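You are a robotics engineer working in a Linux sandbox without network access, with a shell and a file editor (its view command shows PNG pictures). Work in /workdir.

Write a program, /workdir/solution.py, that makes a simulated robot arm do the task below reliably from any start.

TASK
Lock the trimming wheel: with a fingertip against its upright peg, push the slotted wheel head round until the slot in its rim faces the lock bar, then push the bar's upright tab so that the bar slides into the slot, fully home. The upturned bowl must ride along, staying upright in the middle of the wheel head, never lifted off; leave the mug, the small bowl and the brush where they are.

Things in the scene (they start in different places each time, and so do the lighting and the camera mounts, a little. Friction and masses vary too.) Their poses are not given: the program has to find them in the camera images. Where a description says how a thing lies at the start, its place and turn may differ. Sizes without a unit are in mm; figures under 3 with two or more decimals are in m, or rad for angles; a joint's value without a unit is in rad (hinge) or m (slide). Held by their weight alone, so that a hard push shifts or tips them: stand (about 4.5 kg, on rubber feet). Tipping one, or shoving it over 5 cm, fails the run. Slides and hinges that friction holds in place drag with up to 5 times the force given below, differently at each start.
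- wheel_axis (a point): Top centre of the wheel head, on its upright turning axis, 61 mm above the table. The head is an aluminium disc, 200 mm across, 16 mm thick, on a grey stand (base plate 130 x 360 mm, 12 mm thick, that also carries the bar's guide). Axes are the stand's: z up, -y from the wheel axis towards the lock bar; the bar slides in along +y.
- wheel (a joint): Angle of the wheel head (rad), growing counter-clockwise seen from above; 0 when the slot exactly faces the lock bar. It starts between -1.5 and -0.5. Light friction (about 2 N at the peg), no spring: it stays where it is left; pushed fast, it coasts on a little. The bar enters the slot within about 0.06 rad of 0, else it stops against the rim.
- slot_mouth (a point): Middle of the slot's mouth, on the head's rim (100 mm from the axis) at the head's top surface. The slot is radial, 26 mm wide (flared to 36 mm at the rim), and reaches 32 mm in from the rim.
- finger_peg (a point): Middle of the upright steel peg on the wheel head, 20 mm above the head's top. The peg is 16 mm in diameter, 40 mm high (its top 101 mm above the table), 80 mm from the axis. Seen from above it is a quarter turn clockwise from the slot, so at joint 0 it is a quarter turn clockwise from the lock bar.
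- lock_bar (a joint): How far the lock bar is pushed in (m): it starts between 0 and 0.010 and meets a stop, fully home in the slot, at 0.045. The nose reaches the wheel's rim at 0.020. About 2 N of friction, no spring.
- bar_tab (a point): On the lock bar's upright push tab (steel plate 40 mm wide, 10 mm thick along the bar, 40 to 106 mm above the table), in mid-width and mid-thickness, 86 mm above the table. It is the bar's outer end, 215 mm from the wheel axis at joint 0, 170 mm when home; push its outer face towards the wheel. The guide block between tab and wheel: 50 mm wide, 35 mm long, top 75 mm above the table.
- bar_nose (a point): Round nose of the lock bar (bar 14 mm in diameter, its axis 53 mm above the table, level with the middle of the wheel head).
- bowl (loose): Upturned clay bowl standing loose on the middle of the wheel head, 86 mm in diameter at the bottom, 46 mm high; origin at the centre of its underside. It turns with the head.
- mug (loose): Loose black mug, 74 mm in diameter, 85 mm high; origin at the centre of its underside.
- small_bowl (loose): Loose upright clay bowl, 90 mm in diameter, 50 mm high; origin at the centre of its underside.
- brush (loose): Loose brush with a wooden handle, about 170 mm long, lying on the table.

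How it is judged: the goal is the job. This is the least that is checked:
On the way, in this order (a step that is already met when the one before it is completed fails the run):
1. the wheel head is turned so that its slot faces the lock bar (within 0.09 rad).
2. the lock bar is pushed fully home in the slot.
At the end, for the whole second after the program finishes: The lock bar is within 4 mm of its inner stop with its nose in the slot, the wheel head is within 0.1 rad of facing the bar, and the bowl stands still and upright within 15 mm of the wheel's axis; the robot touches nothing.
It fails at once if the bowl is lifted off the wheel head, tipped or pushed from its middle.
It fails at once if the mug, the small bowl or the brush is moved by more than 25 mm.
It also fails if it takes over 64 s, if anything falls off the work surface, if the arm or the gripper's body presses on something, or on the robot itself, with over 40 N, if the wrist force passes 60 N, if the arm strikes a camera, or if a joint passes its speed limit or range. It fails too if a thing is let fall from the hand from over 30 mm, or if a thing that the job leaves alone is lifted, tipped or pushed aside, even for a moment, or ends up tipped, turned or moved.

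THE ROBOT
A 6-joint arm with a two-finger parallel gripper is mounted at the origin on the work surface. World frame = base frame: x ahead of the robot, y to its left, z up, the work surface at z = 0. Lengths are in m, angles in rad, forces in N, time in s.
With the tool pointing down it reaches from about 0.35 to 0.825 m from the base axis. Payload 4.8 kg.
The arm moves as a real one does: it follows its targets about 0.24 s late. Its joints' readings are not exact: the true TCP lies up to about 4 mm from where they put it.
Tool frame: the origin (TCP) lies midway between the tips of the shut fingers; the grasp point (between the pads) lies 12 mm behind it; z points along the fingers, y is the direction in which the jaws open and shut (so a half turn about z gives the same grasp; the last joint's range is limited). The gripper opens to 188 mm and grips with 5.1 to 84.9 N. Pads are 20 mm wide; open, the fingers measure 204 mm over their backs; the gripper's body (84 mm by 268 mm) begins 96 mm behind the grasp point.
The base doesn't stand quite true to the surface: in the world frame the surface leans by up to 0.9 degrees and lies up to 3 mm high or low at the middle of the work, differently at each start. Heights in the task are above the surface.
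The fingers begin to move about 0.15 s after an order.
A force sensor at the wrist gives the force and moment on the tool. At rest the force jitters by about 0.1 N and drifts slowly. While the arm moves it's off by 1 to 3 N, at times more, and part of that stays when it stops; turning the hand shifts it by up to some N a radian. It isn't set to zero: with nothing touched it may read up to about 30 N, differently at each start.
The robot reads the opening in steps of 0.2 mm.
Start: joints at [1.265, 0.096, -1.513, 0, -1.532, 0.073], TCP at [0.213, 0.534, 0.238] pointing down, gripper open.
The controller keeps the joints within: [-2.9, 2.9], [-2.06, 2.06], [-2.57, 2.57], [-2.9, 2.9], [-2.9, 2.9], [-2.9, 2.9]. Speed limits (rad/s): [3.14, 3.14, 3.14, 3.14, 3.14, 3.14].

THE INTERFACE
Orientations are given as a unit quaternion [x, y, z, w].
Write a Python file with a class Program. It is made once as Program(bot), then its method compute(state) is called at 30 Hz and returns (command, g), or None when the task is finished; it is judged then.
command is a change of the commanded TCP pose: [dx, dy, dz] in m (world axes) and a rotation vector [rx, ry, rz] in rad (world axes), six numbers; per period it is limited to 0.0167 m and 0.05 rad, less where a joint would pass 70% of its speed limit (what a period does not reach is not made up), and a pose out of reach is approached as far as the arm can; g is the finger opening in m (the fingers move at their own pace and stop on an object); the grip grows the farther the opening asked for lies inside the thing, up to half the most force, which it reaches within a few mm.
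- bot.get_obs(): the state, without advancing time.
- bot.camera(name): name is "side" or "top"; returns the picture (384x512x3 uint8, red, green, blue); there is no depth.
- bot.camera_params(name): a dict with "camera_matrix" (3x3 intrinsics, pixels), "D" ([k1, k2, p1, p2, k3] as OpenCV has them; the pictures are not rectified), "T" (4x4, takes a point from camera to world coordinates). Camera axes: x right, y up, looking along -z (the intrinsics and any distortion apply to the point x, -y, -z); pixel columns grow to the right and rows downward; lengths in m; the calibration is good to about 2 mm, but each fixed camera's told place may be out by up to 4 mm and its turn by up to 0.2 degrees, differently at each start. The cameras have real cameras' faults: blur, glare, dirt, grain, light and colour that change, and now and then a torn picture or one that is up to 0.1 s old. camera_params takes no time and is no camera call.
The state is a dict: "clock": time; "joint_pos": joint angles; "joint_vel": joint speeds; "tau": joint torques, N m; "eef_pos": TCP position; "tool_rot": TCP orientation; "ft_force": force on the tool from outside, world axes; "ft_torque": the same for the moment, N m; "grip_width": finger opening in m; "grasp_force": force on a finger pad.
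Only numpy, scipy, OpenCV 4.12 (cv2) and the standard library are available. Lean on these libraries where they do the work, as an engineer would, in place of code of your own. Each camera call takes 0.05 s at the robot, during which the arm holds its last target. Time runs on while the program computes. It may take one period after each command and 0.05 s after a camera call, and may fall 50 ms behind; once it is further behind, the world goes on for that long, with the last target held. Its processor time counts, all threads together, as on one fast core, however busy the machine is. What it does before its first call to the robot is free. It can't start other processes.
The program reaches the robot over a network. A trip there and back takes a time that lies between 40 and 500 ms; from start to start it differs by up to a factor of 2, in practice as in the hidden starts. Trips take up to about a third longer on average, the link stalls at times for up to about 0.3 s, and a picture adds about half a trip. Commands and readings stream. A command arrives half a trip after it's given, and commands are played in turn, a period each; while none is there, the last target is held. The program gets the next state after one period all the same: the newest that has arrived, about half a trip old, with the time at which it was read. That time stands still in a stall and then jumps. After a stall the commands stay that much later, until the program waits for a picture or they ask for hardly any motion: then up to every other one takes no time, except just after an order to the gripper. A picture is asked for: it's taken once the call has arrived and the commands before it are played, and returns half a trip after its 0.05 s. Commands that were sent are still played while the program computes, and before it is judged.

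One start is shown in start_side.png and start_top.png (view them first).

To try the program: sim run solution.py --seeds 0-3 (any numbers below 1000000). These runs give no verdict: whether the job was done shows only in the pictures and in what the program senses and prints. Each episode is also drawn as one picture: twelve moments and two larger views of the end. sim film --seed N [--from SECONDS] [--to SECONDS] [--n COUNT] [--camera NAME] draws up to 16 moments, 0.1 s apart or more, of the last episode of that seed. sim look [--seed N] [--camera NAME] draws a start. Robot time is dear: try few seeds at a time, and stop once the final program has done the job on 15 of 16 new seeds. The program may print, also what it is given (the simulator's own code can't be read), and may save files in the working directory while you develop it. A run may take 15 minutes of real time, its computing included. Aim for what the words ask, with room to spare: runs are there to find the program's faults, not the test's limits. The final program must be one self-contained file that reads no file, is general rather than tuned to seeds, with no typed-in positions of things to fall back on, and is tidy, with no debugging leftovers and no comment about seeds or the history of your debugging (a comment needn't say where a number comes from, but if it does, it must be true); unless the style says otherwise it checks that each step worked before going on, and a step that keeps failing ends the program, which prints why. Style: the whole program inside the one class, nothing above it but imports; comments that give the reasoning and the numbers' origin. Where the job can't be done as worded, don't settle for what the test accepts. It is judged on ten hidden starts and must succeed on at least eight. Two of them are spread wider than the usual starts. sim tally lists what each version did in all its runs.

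View /workdir/start_side.png

View /workdir/start_top.png

```bash
cd /workdir; ls -la; sim --help; sim run --help; sim look --help; sim film --help; nproc; python3 -c "import cv2,scipy,numpy;print(cv2.__version__,scipy.__version__,numpy.__version__)"
```

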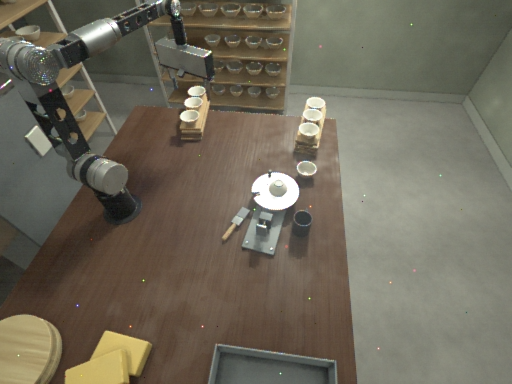

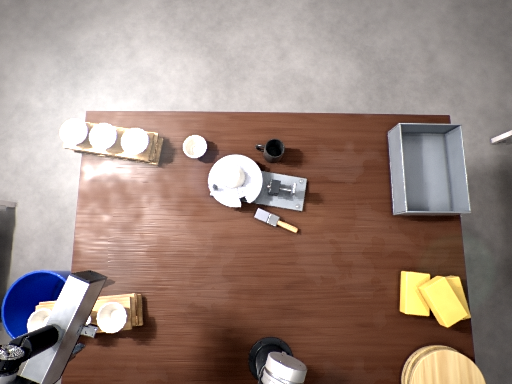

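```text
total 516
drwxr-xr-x  3 agent agent   4096 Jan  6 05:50 .
drwxr-xr-x 23 root  root    4096 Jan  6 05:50 ..
drwxr-xr-x  2 agent agent   4096 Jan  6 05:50 pics
-rw-r--r--  1 agent agent 256632 Jan  1  1970 start_side.png
-rw-r--r--  1 agent agent 255017 Jan  1  1970 start_top.png
usage: sim [-h] {run,look,film,tally} ...

positional arguments:
  {run,look,film,tally}

options:
  -h, --help            show this help message and exit
usage: sim run [-h] [--seeds SEEDS] [--film] program

positional arguments:
  program

options:
  -h, --help     show this help message and exit
  --seeds SEEDS
  --film
usage: sim look [-h] [--seed SEED] [--camera CAMERA]

options:
  -h, --help       show this help message and exit
  --seed SEED
  --camera CAMERA
usage: sim film [-h] [--seed SEED] [--from START] [--to STOP] [--n N]
                [--camera CAMERA]

options:
  -h, --help       show this help message and exit
  --seed SEED
  --from START
  --to STOP
  --n N
  --camera CAMERA
4
4.12.0 1.16.1 2.3.5
```

```bash
cd /workdir; python3 -c "
import cv2,numpy as np
a=cv2.imread('start_top.png')[120:250,170:330];b=cv2.imread('start_side.png')[140:270,195:355]
cv2.imwrite('z.png',np.hstack([cv2.resize(x,None,fx=6,fy=6,interpolation=cv2.INTER_CUBIC) for x in (a,b)]))"; sim look --seed 1; sim look --seed 1 --camera top; ls pics; sim tally
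```

View /workdir/z.png

```text
picture: /workdir/pics/look_1.png
picture: /workdir/pics/look_2.png
look_1.png
look_2.png
no runs yet
```

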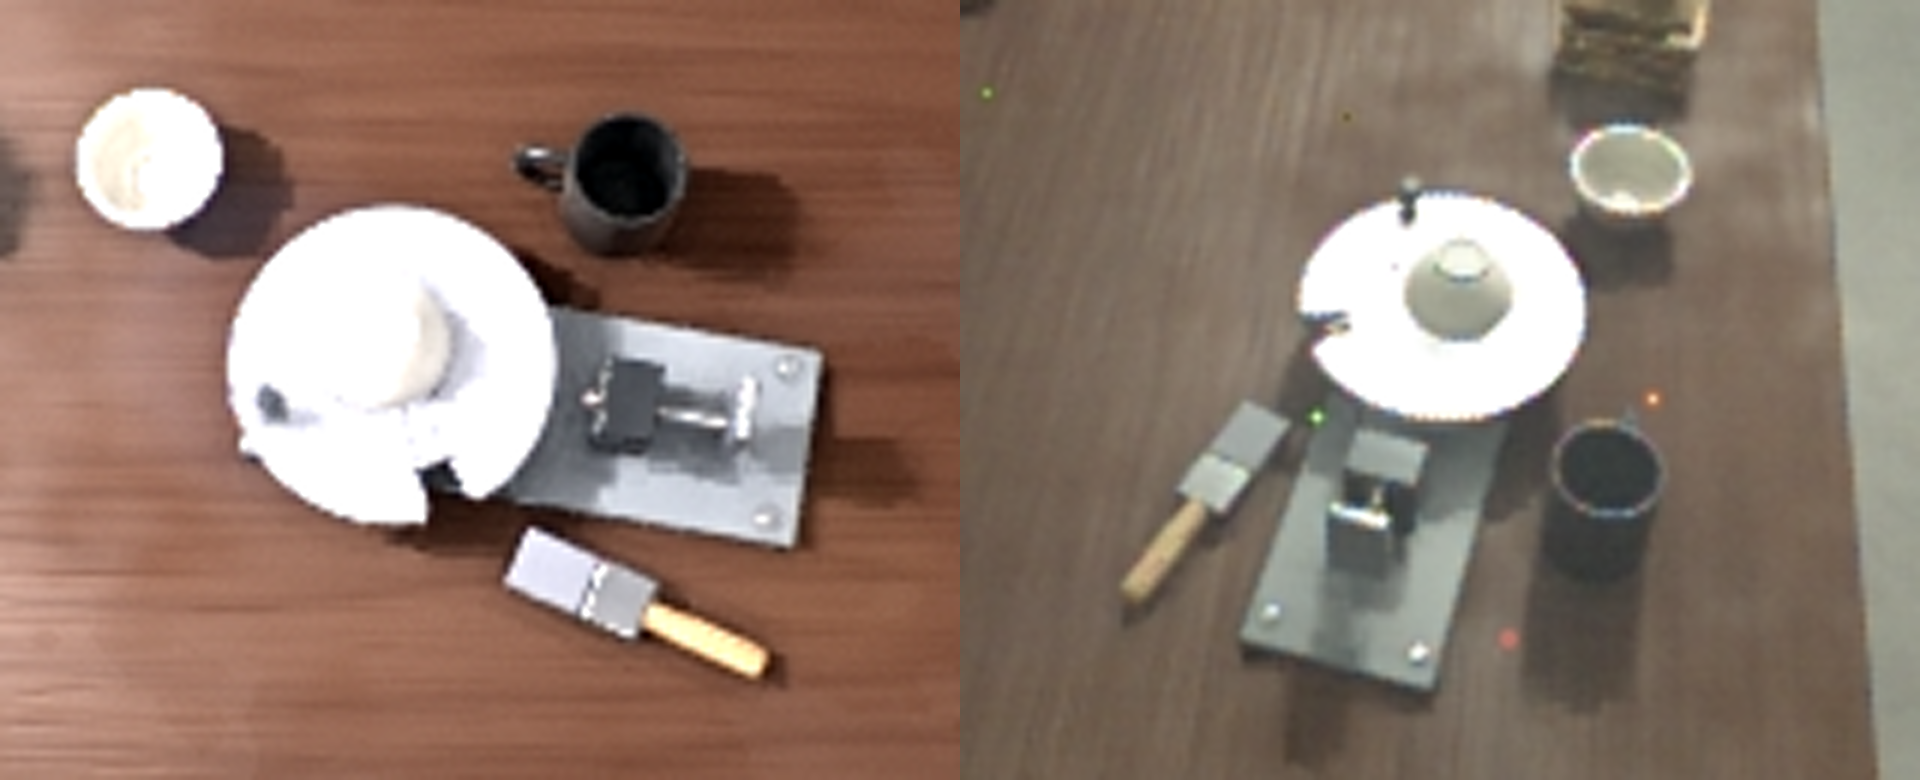

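```bash
cd /workdir; mkdir -p data; cat > cap.py <<'E'
import numpy as np, pickle, os, time
class Program:
    def __init__(s,bot):
        s.bot=bot
    def compute(s,st):
        b=s.bot
        d={'st':st,'p':{n:b.camera_params(n) for n in('top','side')},'im':{'top':[],'side':[]}}
        t=[b.get_obs()['clock']]
        for i in range(3):
            for n in('top','side'):
                d['im'][n].append(b.camera(n)); t.append(b.get_obs()['clock'])
        print(np.round(t,2))
        k=len(os.listdir('/workdir/data'))
        fn='/workdir/data/c%d.pkl'%int(time.time()*1000)
        pickle.dump(d,open(fn,'wb')); print(fn)
        if k==0: print(st,d['p'])
        return None
E
time sim run cap.py --seeds 0-11; ls data pics
```

```text
seed 0: ran (2.56 s)
  peaks (forces smoothed over 0.04 s; joint_speed as a share of its limit): {'wrist_N': 2.02, 'joint_speed': 0.01}
  printed:
    [0.   0.15 0.39 0.6  0.8  1.02 1.21]
    /workdir/data/c1799214691388.pkl
seed 1: ran (2.51 s)
  peaks (forces smoothed over 0.04 s; joint_speed as a share of its limit): {'wrist_N': 0.15, 'joint_speed': 0.0}
  printed:
    [0.   0.15 0.35 0.56 0.75 0.96 1.15]
    /workdir/data/c1799214690615.pkl
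    {'clock': 0.0, 'joint_pos': array([ 1.26855836,  0.10126757, -1.51326178,  0.0045313 , -1.52836375,
            0.07357749]), 'joint_vel': array([-0.00206883,  0.00051451, -0.00107906, -0.00178337,  0.00224531,
            0.00185196]), 'tau': array([-2.87240301e-01, -2.25332722e+01,  2.57794887e+01, -1.20278162e+00,
            3.60682142e-02,  6.18432467e-03]), 'eef_pos': array([0.20947658, 0.53673581, 0.23534219]), 'tool_rot': array([ 0.82680262,  0.56248723, -0.00191675, -0.00136839]), 'ft_force': array([  2.45644322, -15.30857706,  -6.98961328]), 'ft_torque': array([-0.16369422,  0.06438116, -0.18675333]), 'grasp_force': 0.0, 'grip_width': 0.18821200000000002} {'top': {'camera_matrix': array([[314.928,   0.   , 248.756],
           [  0.   , 314.112, 193.3  ],
           [  0.   ,   0.   ,   1.   ]]), 'D': array([-0.05142,  0.05377, -0.00019,  0.00067, -0.01749]), 'T': array([[-2.03144919e-02,  9.86828966e-01, -1.60486491e-01,
             4.05026726e-01],
           [-9.99793420e-01, -2.01574065e-02,  2.60696568e-03,
             8.90680439e-02],
           [-6.62362175e-04,  1.60506296e-01,  9.87034594e-01,
             1.23007908e+00],
           [ 0.00000000e+00,  0.00000000e+00,  0.00000000e+00,
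             1.00000000e+00]])}, 'side': {'camera_matrix': array([[280.05866667,   0.        , 254.54      ],
           [  0.        , 280.05866667, 192.07066667],
           [  0.        ,   0.        ,   1.        ]]), 'D': array([0., 0., 0., 0., 0.]), 'T': array([[ 0.99417962, -0.0615877 ,  0.08839596,  0.69614419],
           [ 0.10339208,  0.77603708, -0.62215475, -0.62370788],
           [-0.03028146,  0.62767301,  0.77788793,  0.97004688],
           [ 0.        ,  0.        ,  0.        ,  1.        ]])}}
seed 2: ran (2.4 s)
  peaks (forces smoothed over 0.04 s; joint_speed as a share of its limit): {'wrist_N': 0.04, 'joint_speed': 0.0}
  printed:
    [0.   0.23 0.39 0.57 0.72 0.9  1.06]
    /workdir/data/c1799214691119.pkl
seed 3: ran (2.37 s)
  peaks (forces smoothed over 0.04 s; joint_speed as a share of its limit): {'wrist_N': 0.18, 'joint_speed': 0.0}
  printed:
    [0.   0.13 0.32 0.49 0.68 0.85 1.02]
    /workdir/data/c1799214691371.pkl
seed 4: ran (2.29 s)
  peaks (forces smoothed over 0.04 s; joint_speed as a share of its limit): {'wrist_N': 0.02, 'joint_speed': 0.0}
  printed:
    [0.   0.13 0.29 0.44 0.62 0.8  0.94]
    /workdir/data/c1799214695899.pkl
seed 5: ran (2.66 s)
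  peaks (forces smoothed over 0.04 s; joint_speed as a share of its limit): {'wrist_N': 0.04, 'joint_speed': 0.0}
  printed:
    [0.   0.12 0.49 0.69 0.89 1.08 1.31]
    /workdir/data/c1799214696746.pkl
seed 6: ran (2.19 s)
  peaks (forces smoothed over 0.04 s; joint_speed as a share of its limit): {'wrist_N': 0.11, 'joint_speed': 0.0}
  printed:
    [0.   0.12 0.27 0.42 0.57 0.71 0.86]
    /workdir/data/c1799214696101.pkl
seed 7: ran (2.49 s)
  peaks (forces smoothed over 0.04 s; joint_speed as a share of its limit): {'wrist_N': 0.03, 'joint_speed': 0.0}
  printed:
    [0.   0.15 0.36 0.57 0.77 0.94 1.14]
    /workdir/data/c1799214696817.pkl
seed 8: ran (2.17 s)
  peaks (forces smoothed over 0.04 s; joint_speed as a share of its limit): {'wrist_N': 0.03, 'joint_speed': 0.0}
  printed:
    [0.   0.12 0.26 0.41 0.57 0.69 0.83]
    /workdir/data/c1799214701171.pkl
seed 9: ran (2.23 s)
  peaks (forces smoothed over 0.04 s; joint_speed as a share of its limit): {'wrist_N': 0.1, 'joint_speed': 0.0}
  printed:
    [0.   0.11 0.27 0.41 0.59 0.72 0.89]
    /workdir/data/c1799214701926.pkl
seed 10: ran (2.23 s)
  peaks (forces smoothed over 0.04 s; joint_speed as a share of its limit): {'wrist_N': 0.17, 'joint_speed': 0.0}
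  printed:
    [0.   0.12 0.27 0.42 0.58 0.72 0.89]
    /workdir/data/c1799214702595.pkl
seed 11: ran (2.35 s)
  peaks (forces smoothed over 0.04 s; joint_speed as a share of its limit): {'wrist_N': 0.02, 'joint_speed': 0.0}
  printed:
    [0.   0.13 0.31 0.5  0.65 0.85 0.99]
    /workdir/data/c1799214702661.pkl
12 run
data:
c1799214690615.pkl
c1799214691119.pkl
c1799214691371.pkl
c1799214691388.pkl
c1799214695899.pkl
c1799214696101.pkl
c1799214696746.pkl
c1799214696817.pkl
c1799214701171.pkl
c1799214701926.pkl
c1799214702595.pkl
c1799214702661.pkl

pics:
look_1.png
look_2.png

real	0m16.737s
user	0m0.029s
sys	0m0.004s
```

```bash
cd /workdir; m=(1:0615 2:1119 3:1371 0:1388 4:5899 6:6101 5:6746 7:6817 8:1171 9:1926 10:2595 11:2661); for x in ${m[@]}; do mv data/c*${x#*:}.pkl data/s${x%:*}.pkl; done
cat > mont.py <<'E'
import pickle,cv2,numpy as np
D=[pickle.load(open(f'data/s{i}.pkl','rb')) for i in range(12)]
for n,sl in(('top',np.s_[90:270,140:380]),('side',np.s_[120:300,160:400])):
    ims=[cv2.resize(d['im'][n][0][sl][...,::-1],None,fx=2,fy=2,interpolation=cv2.INTER_CUBIC) for d in D]
    cv2.imwrite(f'm_{n}.png',np.vstack([np.hstack(ims[i*4:i*4+4]) for i in range(3)]))
for d in D: print(d['p']['top']['T'][:3,3].round(3),d['p']['side']['T'][:3,3].round(3))
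E
python3 mont.py
```

View /workdir/m_top.png

View /workdir/m_side.png

```text
[0.406 0.068 1.207] [ 0.685 -0.647  0.952]
[0.405 0.089 1.23 ] [ 0.696 -0.624  0.97 ]
[0.396 0.093 1.232] [ 0.678 -0.633  0.985]
[0.395 0.084 1.227] [ 0.65  -0.622  0.951]
[0.403 0.079 1.234] [ 0.708 -0.649  0.989]
[0.401 0.084 1.217] [ 0.668 -0.639  0.964]
[0.441 0.07  1.223] [ 0.696 -0.642  0.967]
[0.381 0.066 1.21 ] [ 0.661 -0.656  0.967]
[0.426 0.1   1.223] [ 0.704 -0.635  0.994]
[0.411 0.094 1.232] [ 0.708 -0.618  0.981]
[0.439 0.075 1.239] [ 0.71  -0.626  0.988]
[0.39  0.087 1.233] [ 0.685 -0.636  0.997]
```

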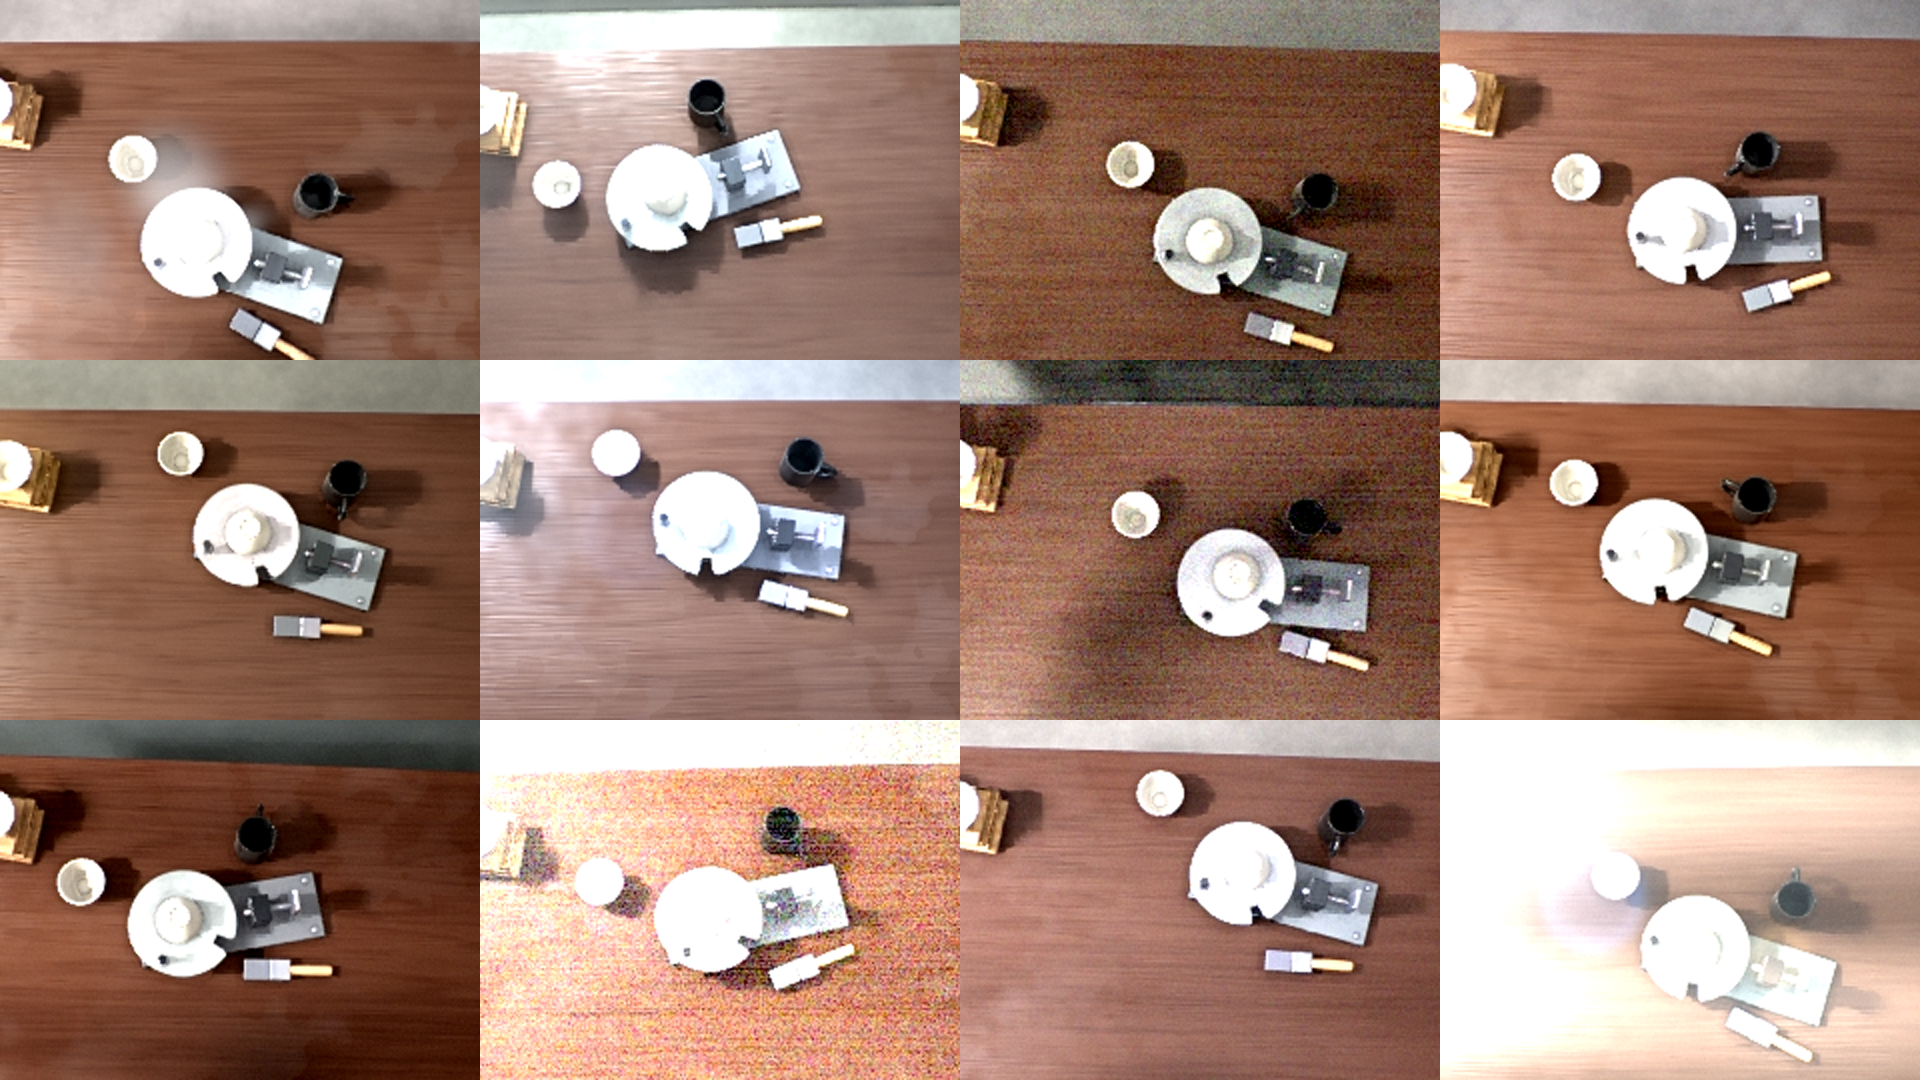

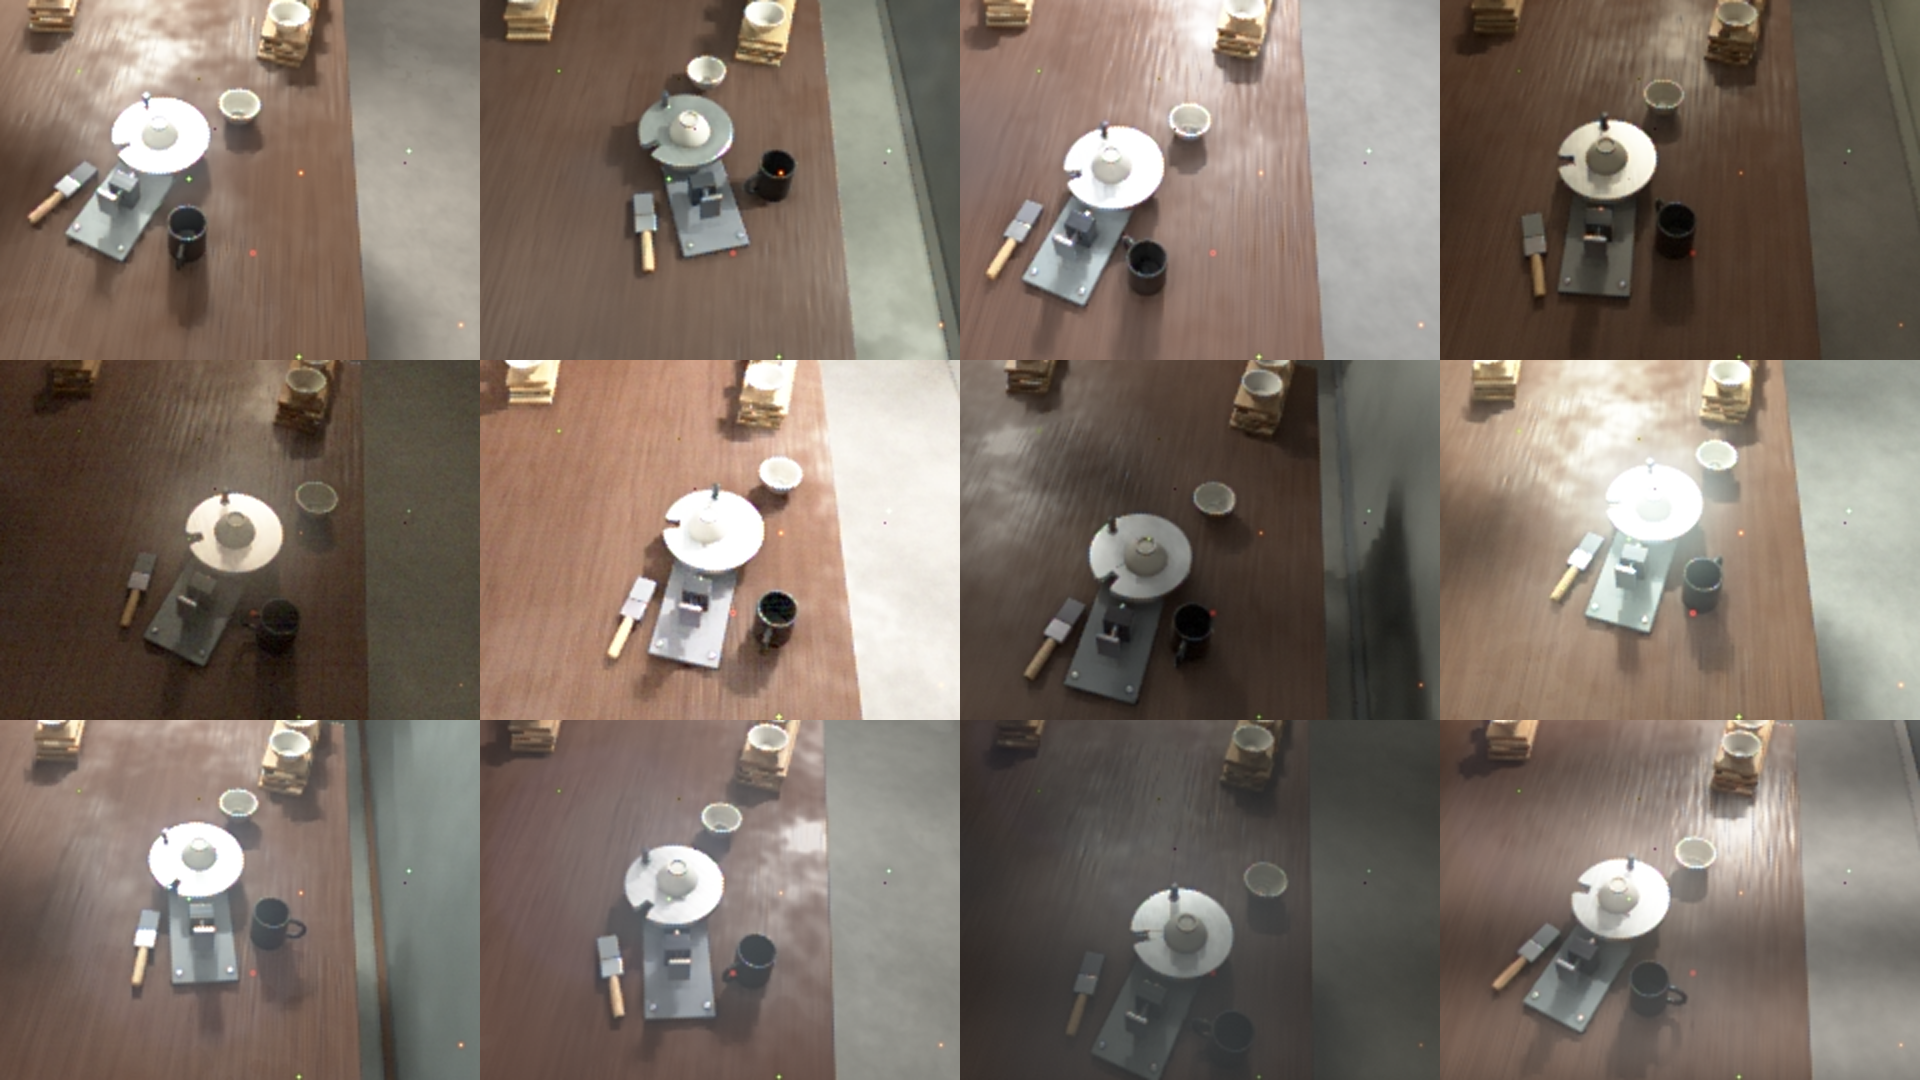

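```bash
cd /workdir; cat > v0.py <<'E'
import pickle,cv2,numpy as np
D=[pickle.load(open(f'data/s{i}.pkl','rb')) for i in range(12)]
def proj(p,P):
    T=p['T'];q=(P.reshape(-1,3)-T[:3,3])@T[:3,:3]*[1,-1,-1]
    x=q[:,0]/q[:,2];y=q[:,1]/q[:,2];k1,k2,p1,p2,k3=p['D'];r=x*x+y*y;f=1+r*(k1+r*(k2+r*k3))
    K=p['camera_matrix']
    return np.stack([K[0,0]*(x*f+2*p1*x*y+p2*(r+2*x*x))+K[0,2],K[1,1]*(y*f+p1*(r+2*y*y)+2*p2*x*y)+K[1,2]],-1).reshape(P.shape[:-1]+(2,))
def samp(im,p,P,f=cv2.INTER_CUBIC):
    return cv2.remap(im,proj(p,P).astype(np.float32),None,f,borderMode=cv2.BORDER_REPLICATE)
def coarse(d):
    xs=np.arange(.25,1,.003);ys=np.arange(-.45,.5,.003);X,Y=np.meshgrid(xs,ys)
    S={}
    u=np.arange(-37,38);U,V=np.meshgrid(u,u);R=np.hypot(U,V)+1e-9;w=np.exp(-.5*((R-100/3)/1)**2);w/=w.sum()
    for n in('top','side'):
        im=np.median(np.float32(d['im'][n]),0)
        r=cv2.GaussianBlur(samp(im,d['p'][n],np.dstack([X,Y,X*0+.061]))[...,2],(0,0),1)
        gy,gx=np.gradient(r);m=np.hypot(gx,gy);m+=3*np.median(m)
        S[n]=-cv2.filter2D(gx/m,-1,w*U/R)-cv2.filter2D(gy/m,-1,w*V/R)
    out={}
    for n in S:
        i=np.unravel_index(S[n].argmax(),X.shape);s=S[n].copy();s[np.hypot(X-X[i],Y-Y[i])<.03]=0
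        out[n]=np.array([X[i],Y[i],S[n][i],s.max()])
    return out
def yaw(d,n,c):
    im=cv2.GaussianBlur(np.median(np.float32(d['im'][n]),0),(0,0),.7)
    a=np.arange(-np.pi,np.pi,.01)[:,None];y=np.linspace(-.26,-.11,30)[None]
    s=0
    for sg in(-1,1):
        v=[samp(im,d['p'][n],np.dstack([c[0]+np.cos(a)*x-np.sin(a)*y,c[1]+np.sin(a)*x+np.cos(a)*y,a*y*0+.012])) for x in(sg*.061,sg*.069)]
        s=s+np.sqrt(np.linalg.norm(np.median(v[0]-v[1],1),axis=-1))
    return a[s.argmax(),0]
if __name__=='__main__':
  rows={'top':[],'side':[]};acc={}
  for i,d in enumerate(D):
    o=coarse(d);ya={n:yaw(d,n,o[n]) for n in o};print(i,o['top'].round(3),o['side'].round(3),np.round(list(ya.values()),2))
    for n in o:
        x,y=np.meshgrid(np.arange(-.12,.12,.0005),np.arange(.13,-.32,-.0005));a=ya[n];c=o[n]
        for z in(.012,.061,.075):
            r=samp(np.median(np.float32(d['im'][n]),0),d['p'][n],np.dstack([c[0]+np.cos(a)*x-np.sin(a)*y,c[1]+np.sin(a)*x+np.cos(a)*y,x*0+z]))
            acc[n,z]=acc.get((n,z),0)+r/12
  im=np.hstack([acc[k] for k in[('top',.012),('top',.075),('side',.012),('side',.075)]]).clip(0,255).astype(np.uint8)[...,::-1].copy()
  for y in range(-300,101,50): cv2.putText(im,'- %d'%y,(0,int((130-y)*2)+5),0,.5,(0,255,0))
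  cv2.imwrite('z.png',im)
E
python3 v0.py
```

View /workdir/z.png

```text
0 [0.535 0.114 0.787 0.302] [0.529 0.117 0.663 0.294] [-0.34 -0.33]
1 [0.616 0.159 0.724 0.284] [0.622 0.15  0.8   0.255] [0.31 0.31]
2 [0.538 0.018 0.792 0.328] [0.541 0.021 0.799 0.278] [-0.29 -0.28]
3 [0.535 0.057 0.821 0.33 ] [0.538 0.054 0.85  0.337] [0.07 0.06]
4 [0.67  0.045 0.863 0.298] [0.667 0.042 0.835 0.31 ] [-0.3  -0.29]
5 [0.673 0.06  0.773 0.275] [0.676 0.063 0.749 0.253] [-0.15 -0.16]
6 [ 0.577 -0.024  0.77   0.256] [ 0.58  -0.018  0.817  0.242] [-0.1  -0.09]
7 [0.628 0.108 0.824 0.337] [0.625 0.111 0.51  0.282] [-0.19 -0.19]
8 [0.601 0.135 0.867 0.35 ] [0.601 0.135 0.767 0.263] [0.2 0.2]
9 [0.622 0.063 0.586 0.228] [0.616 0.063 0.836 0.299] [0.19 0.18]
10 [ 0.685 -0.045  0.809  0.284] [ 0.682 -0.042  0.842  0.269] [-0.25 -0.25]
11 [0.556 0.027 0.746 0.328] [0.562 0.027 0.809 0.323] [-0.32 -0.33]
```

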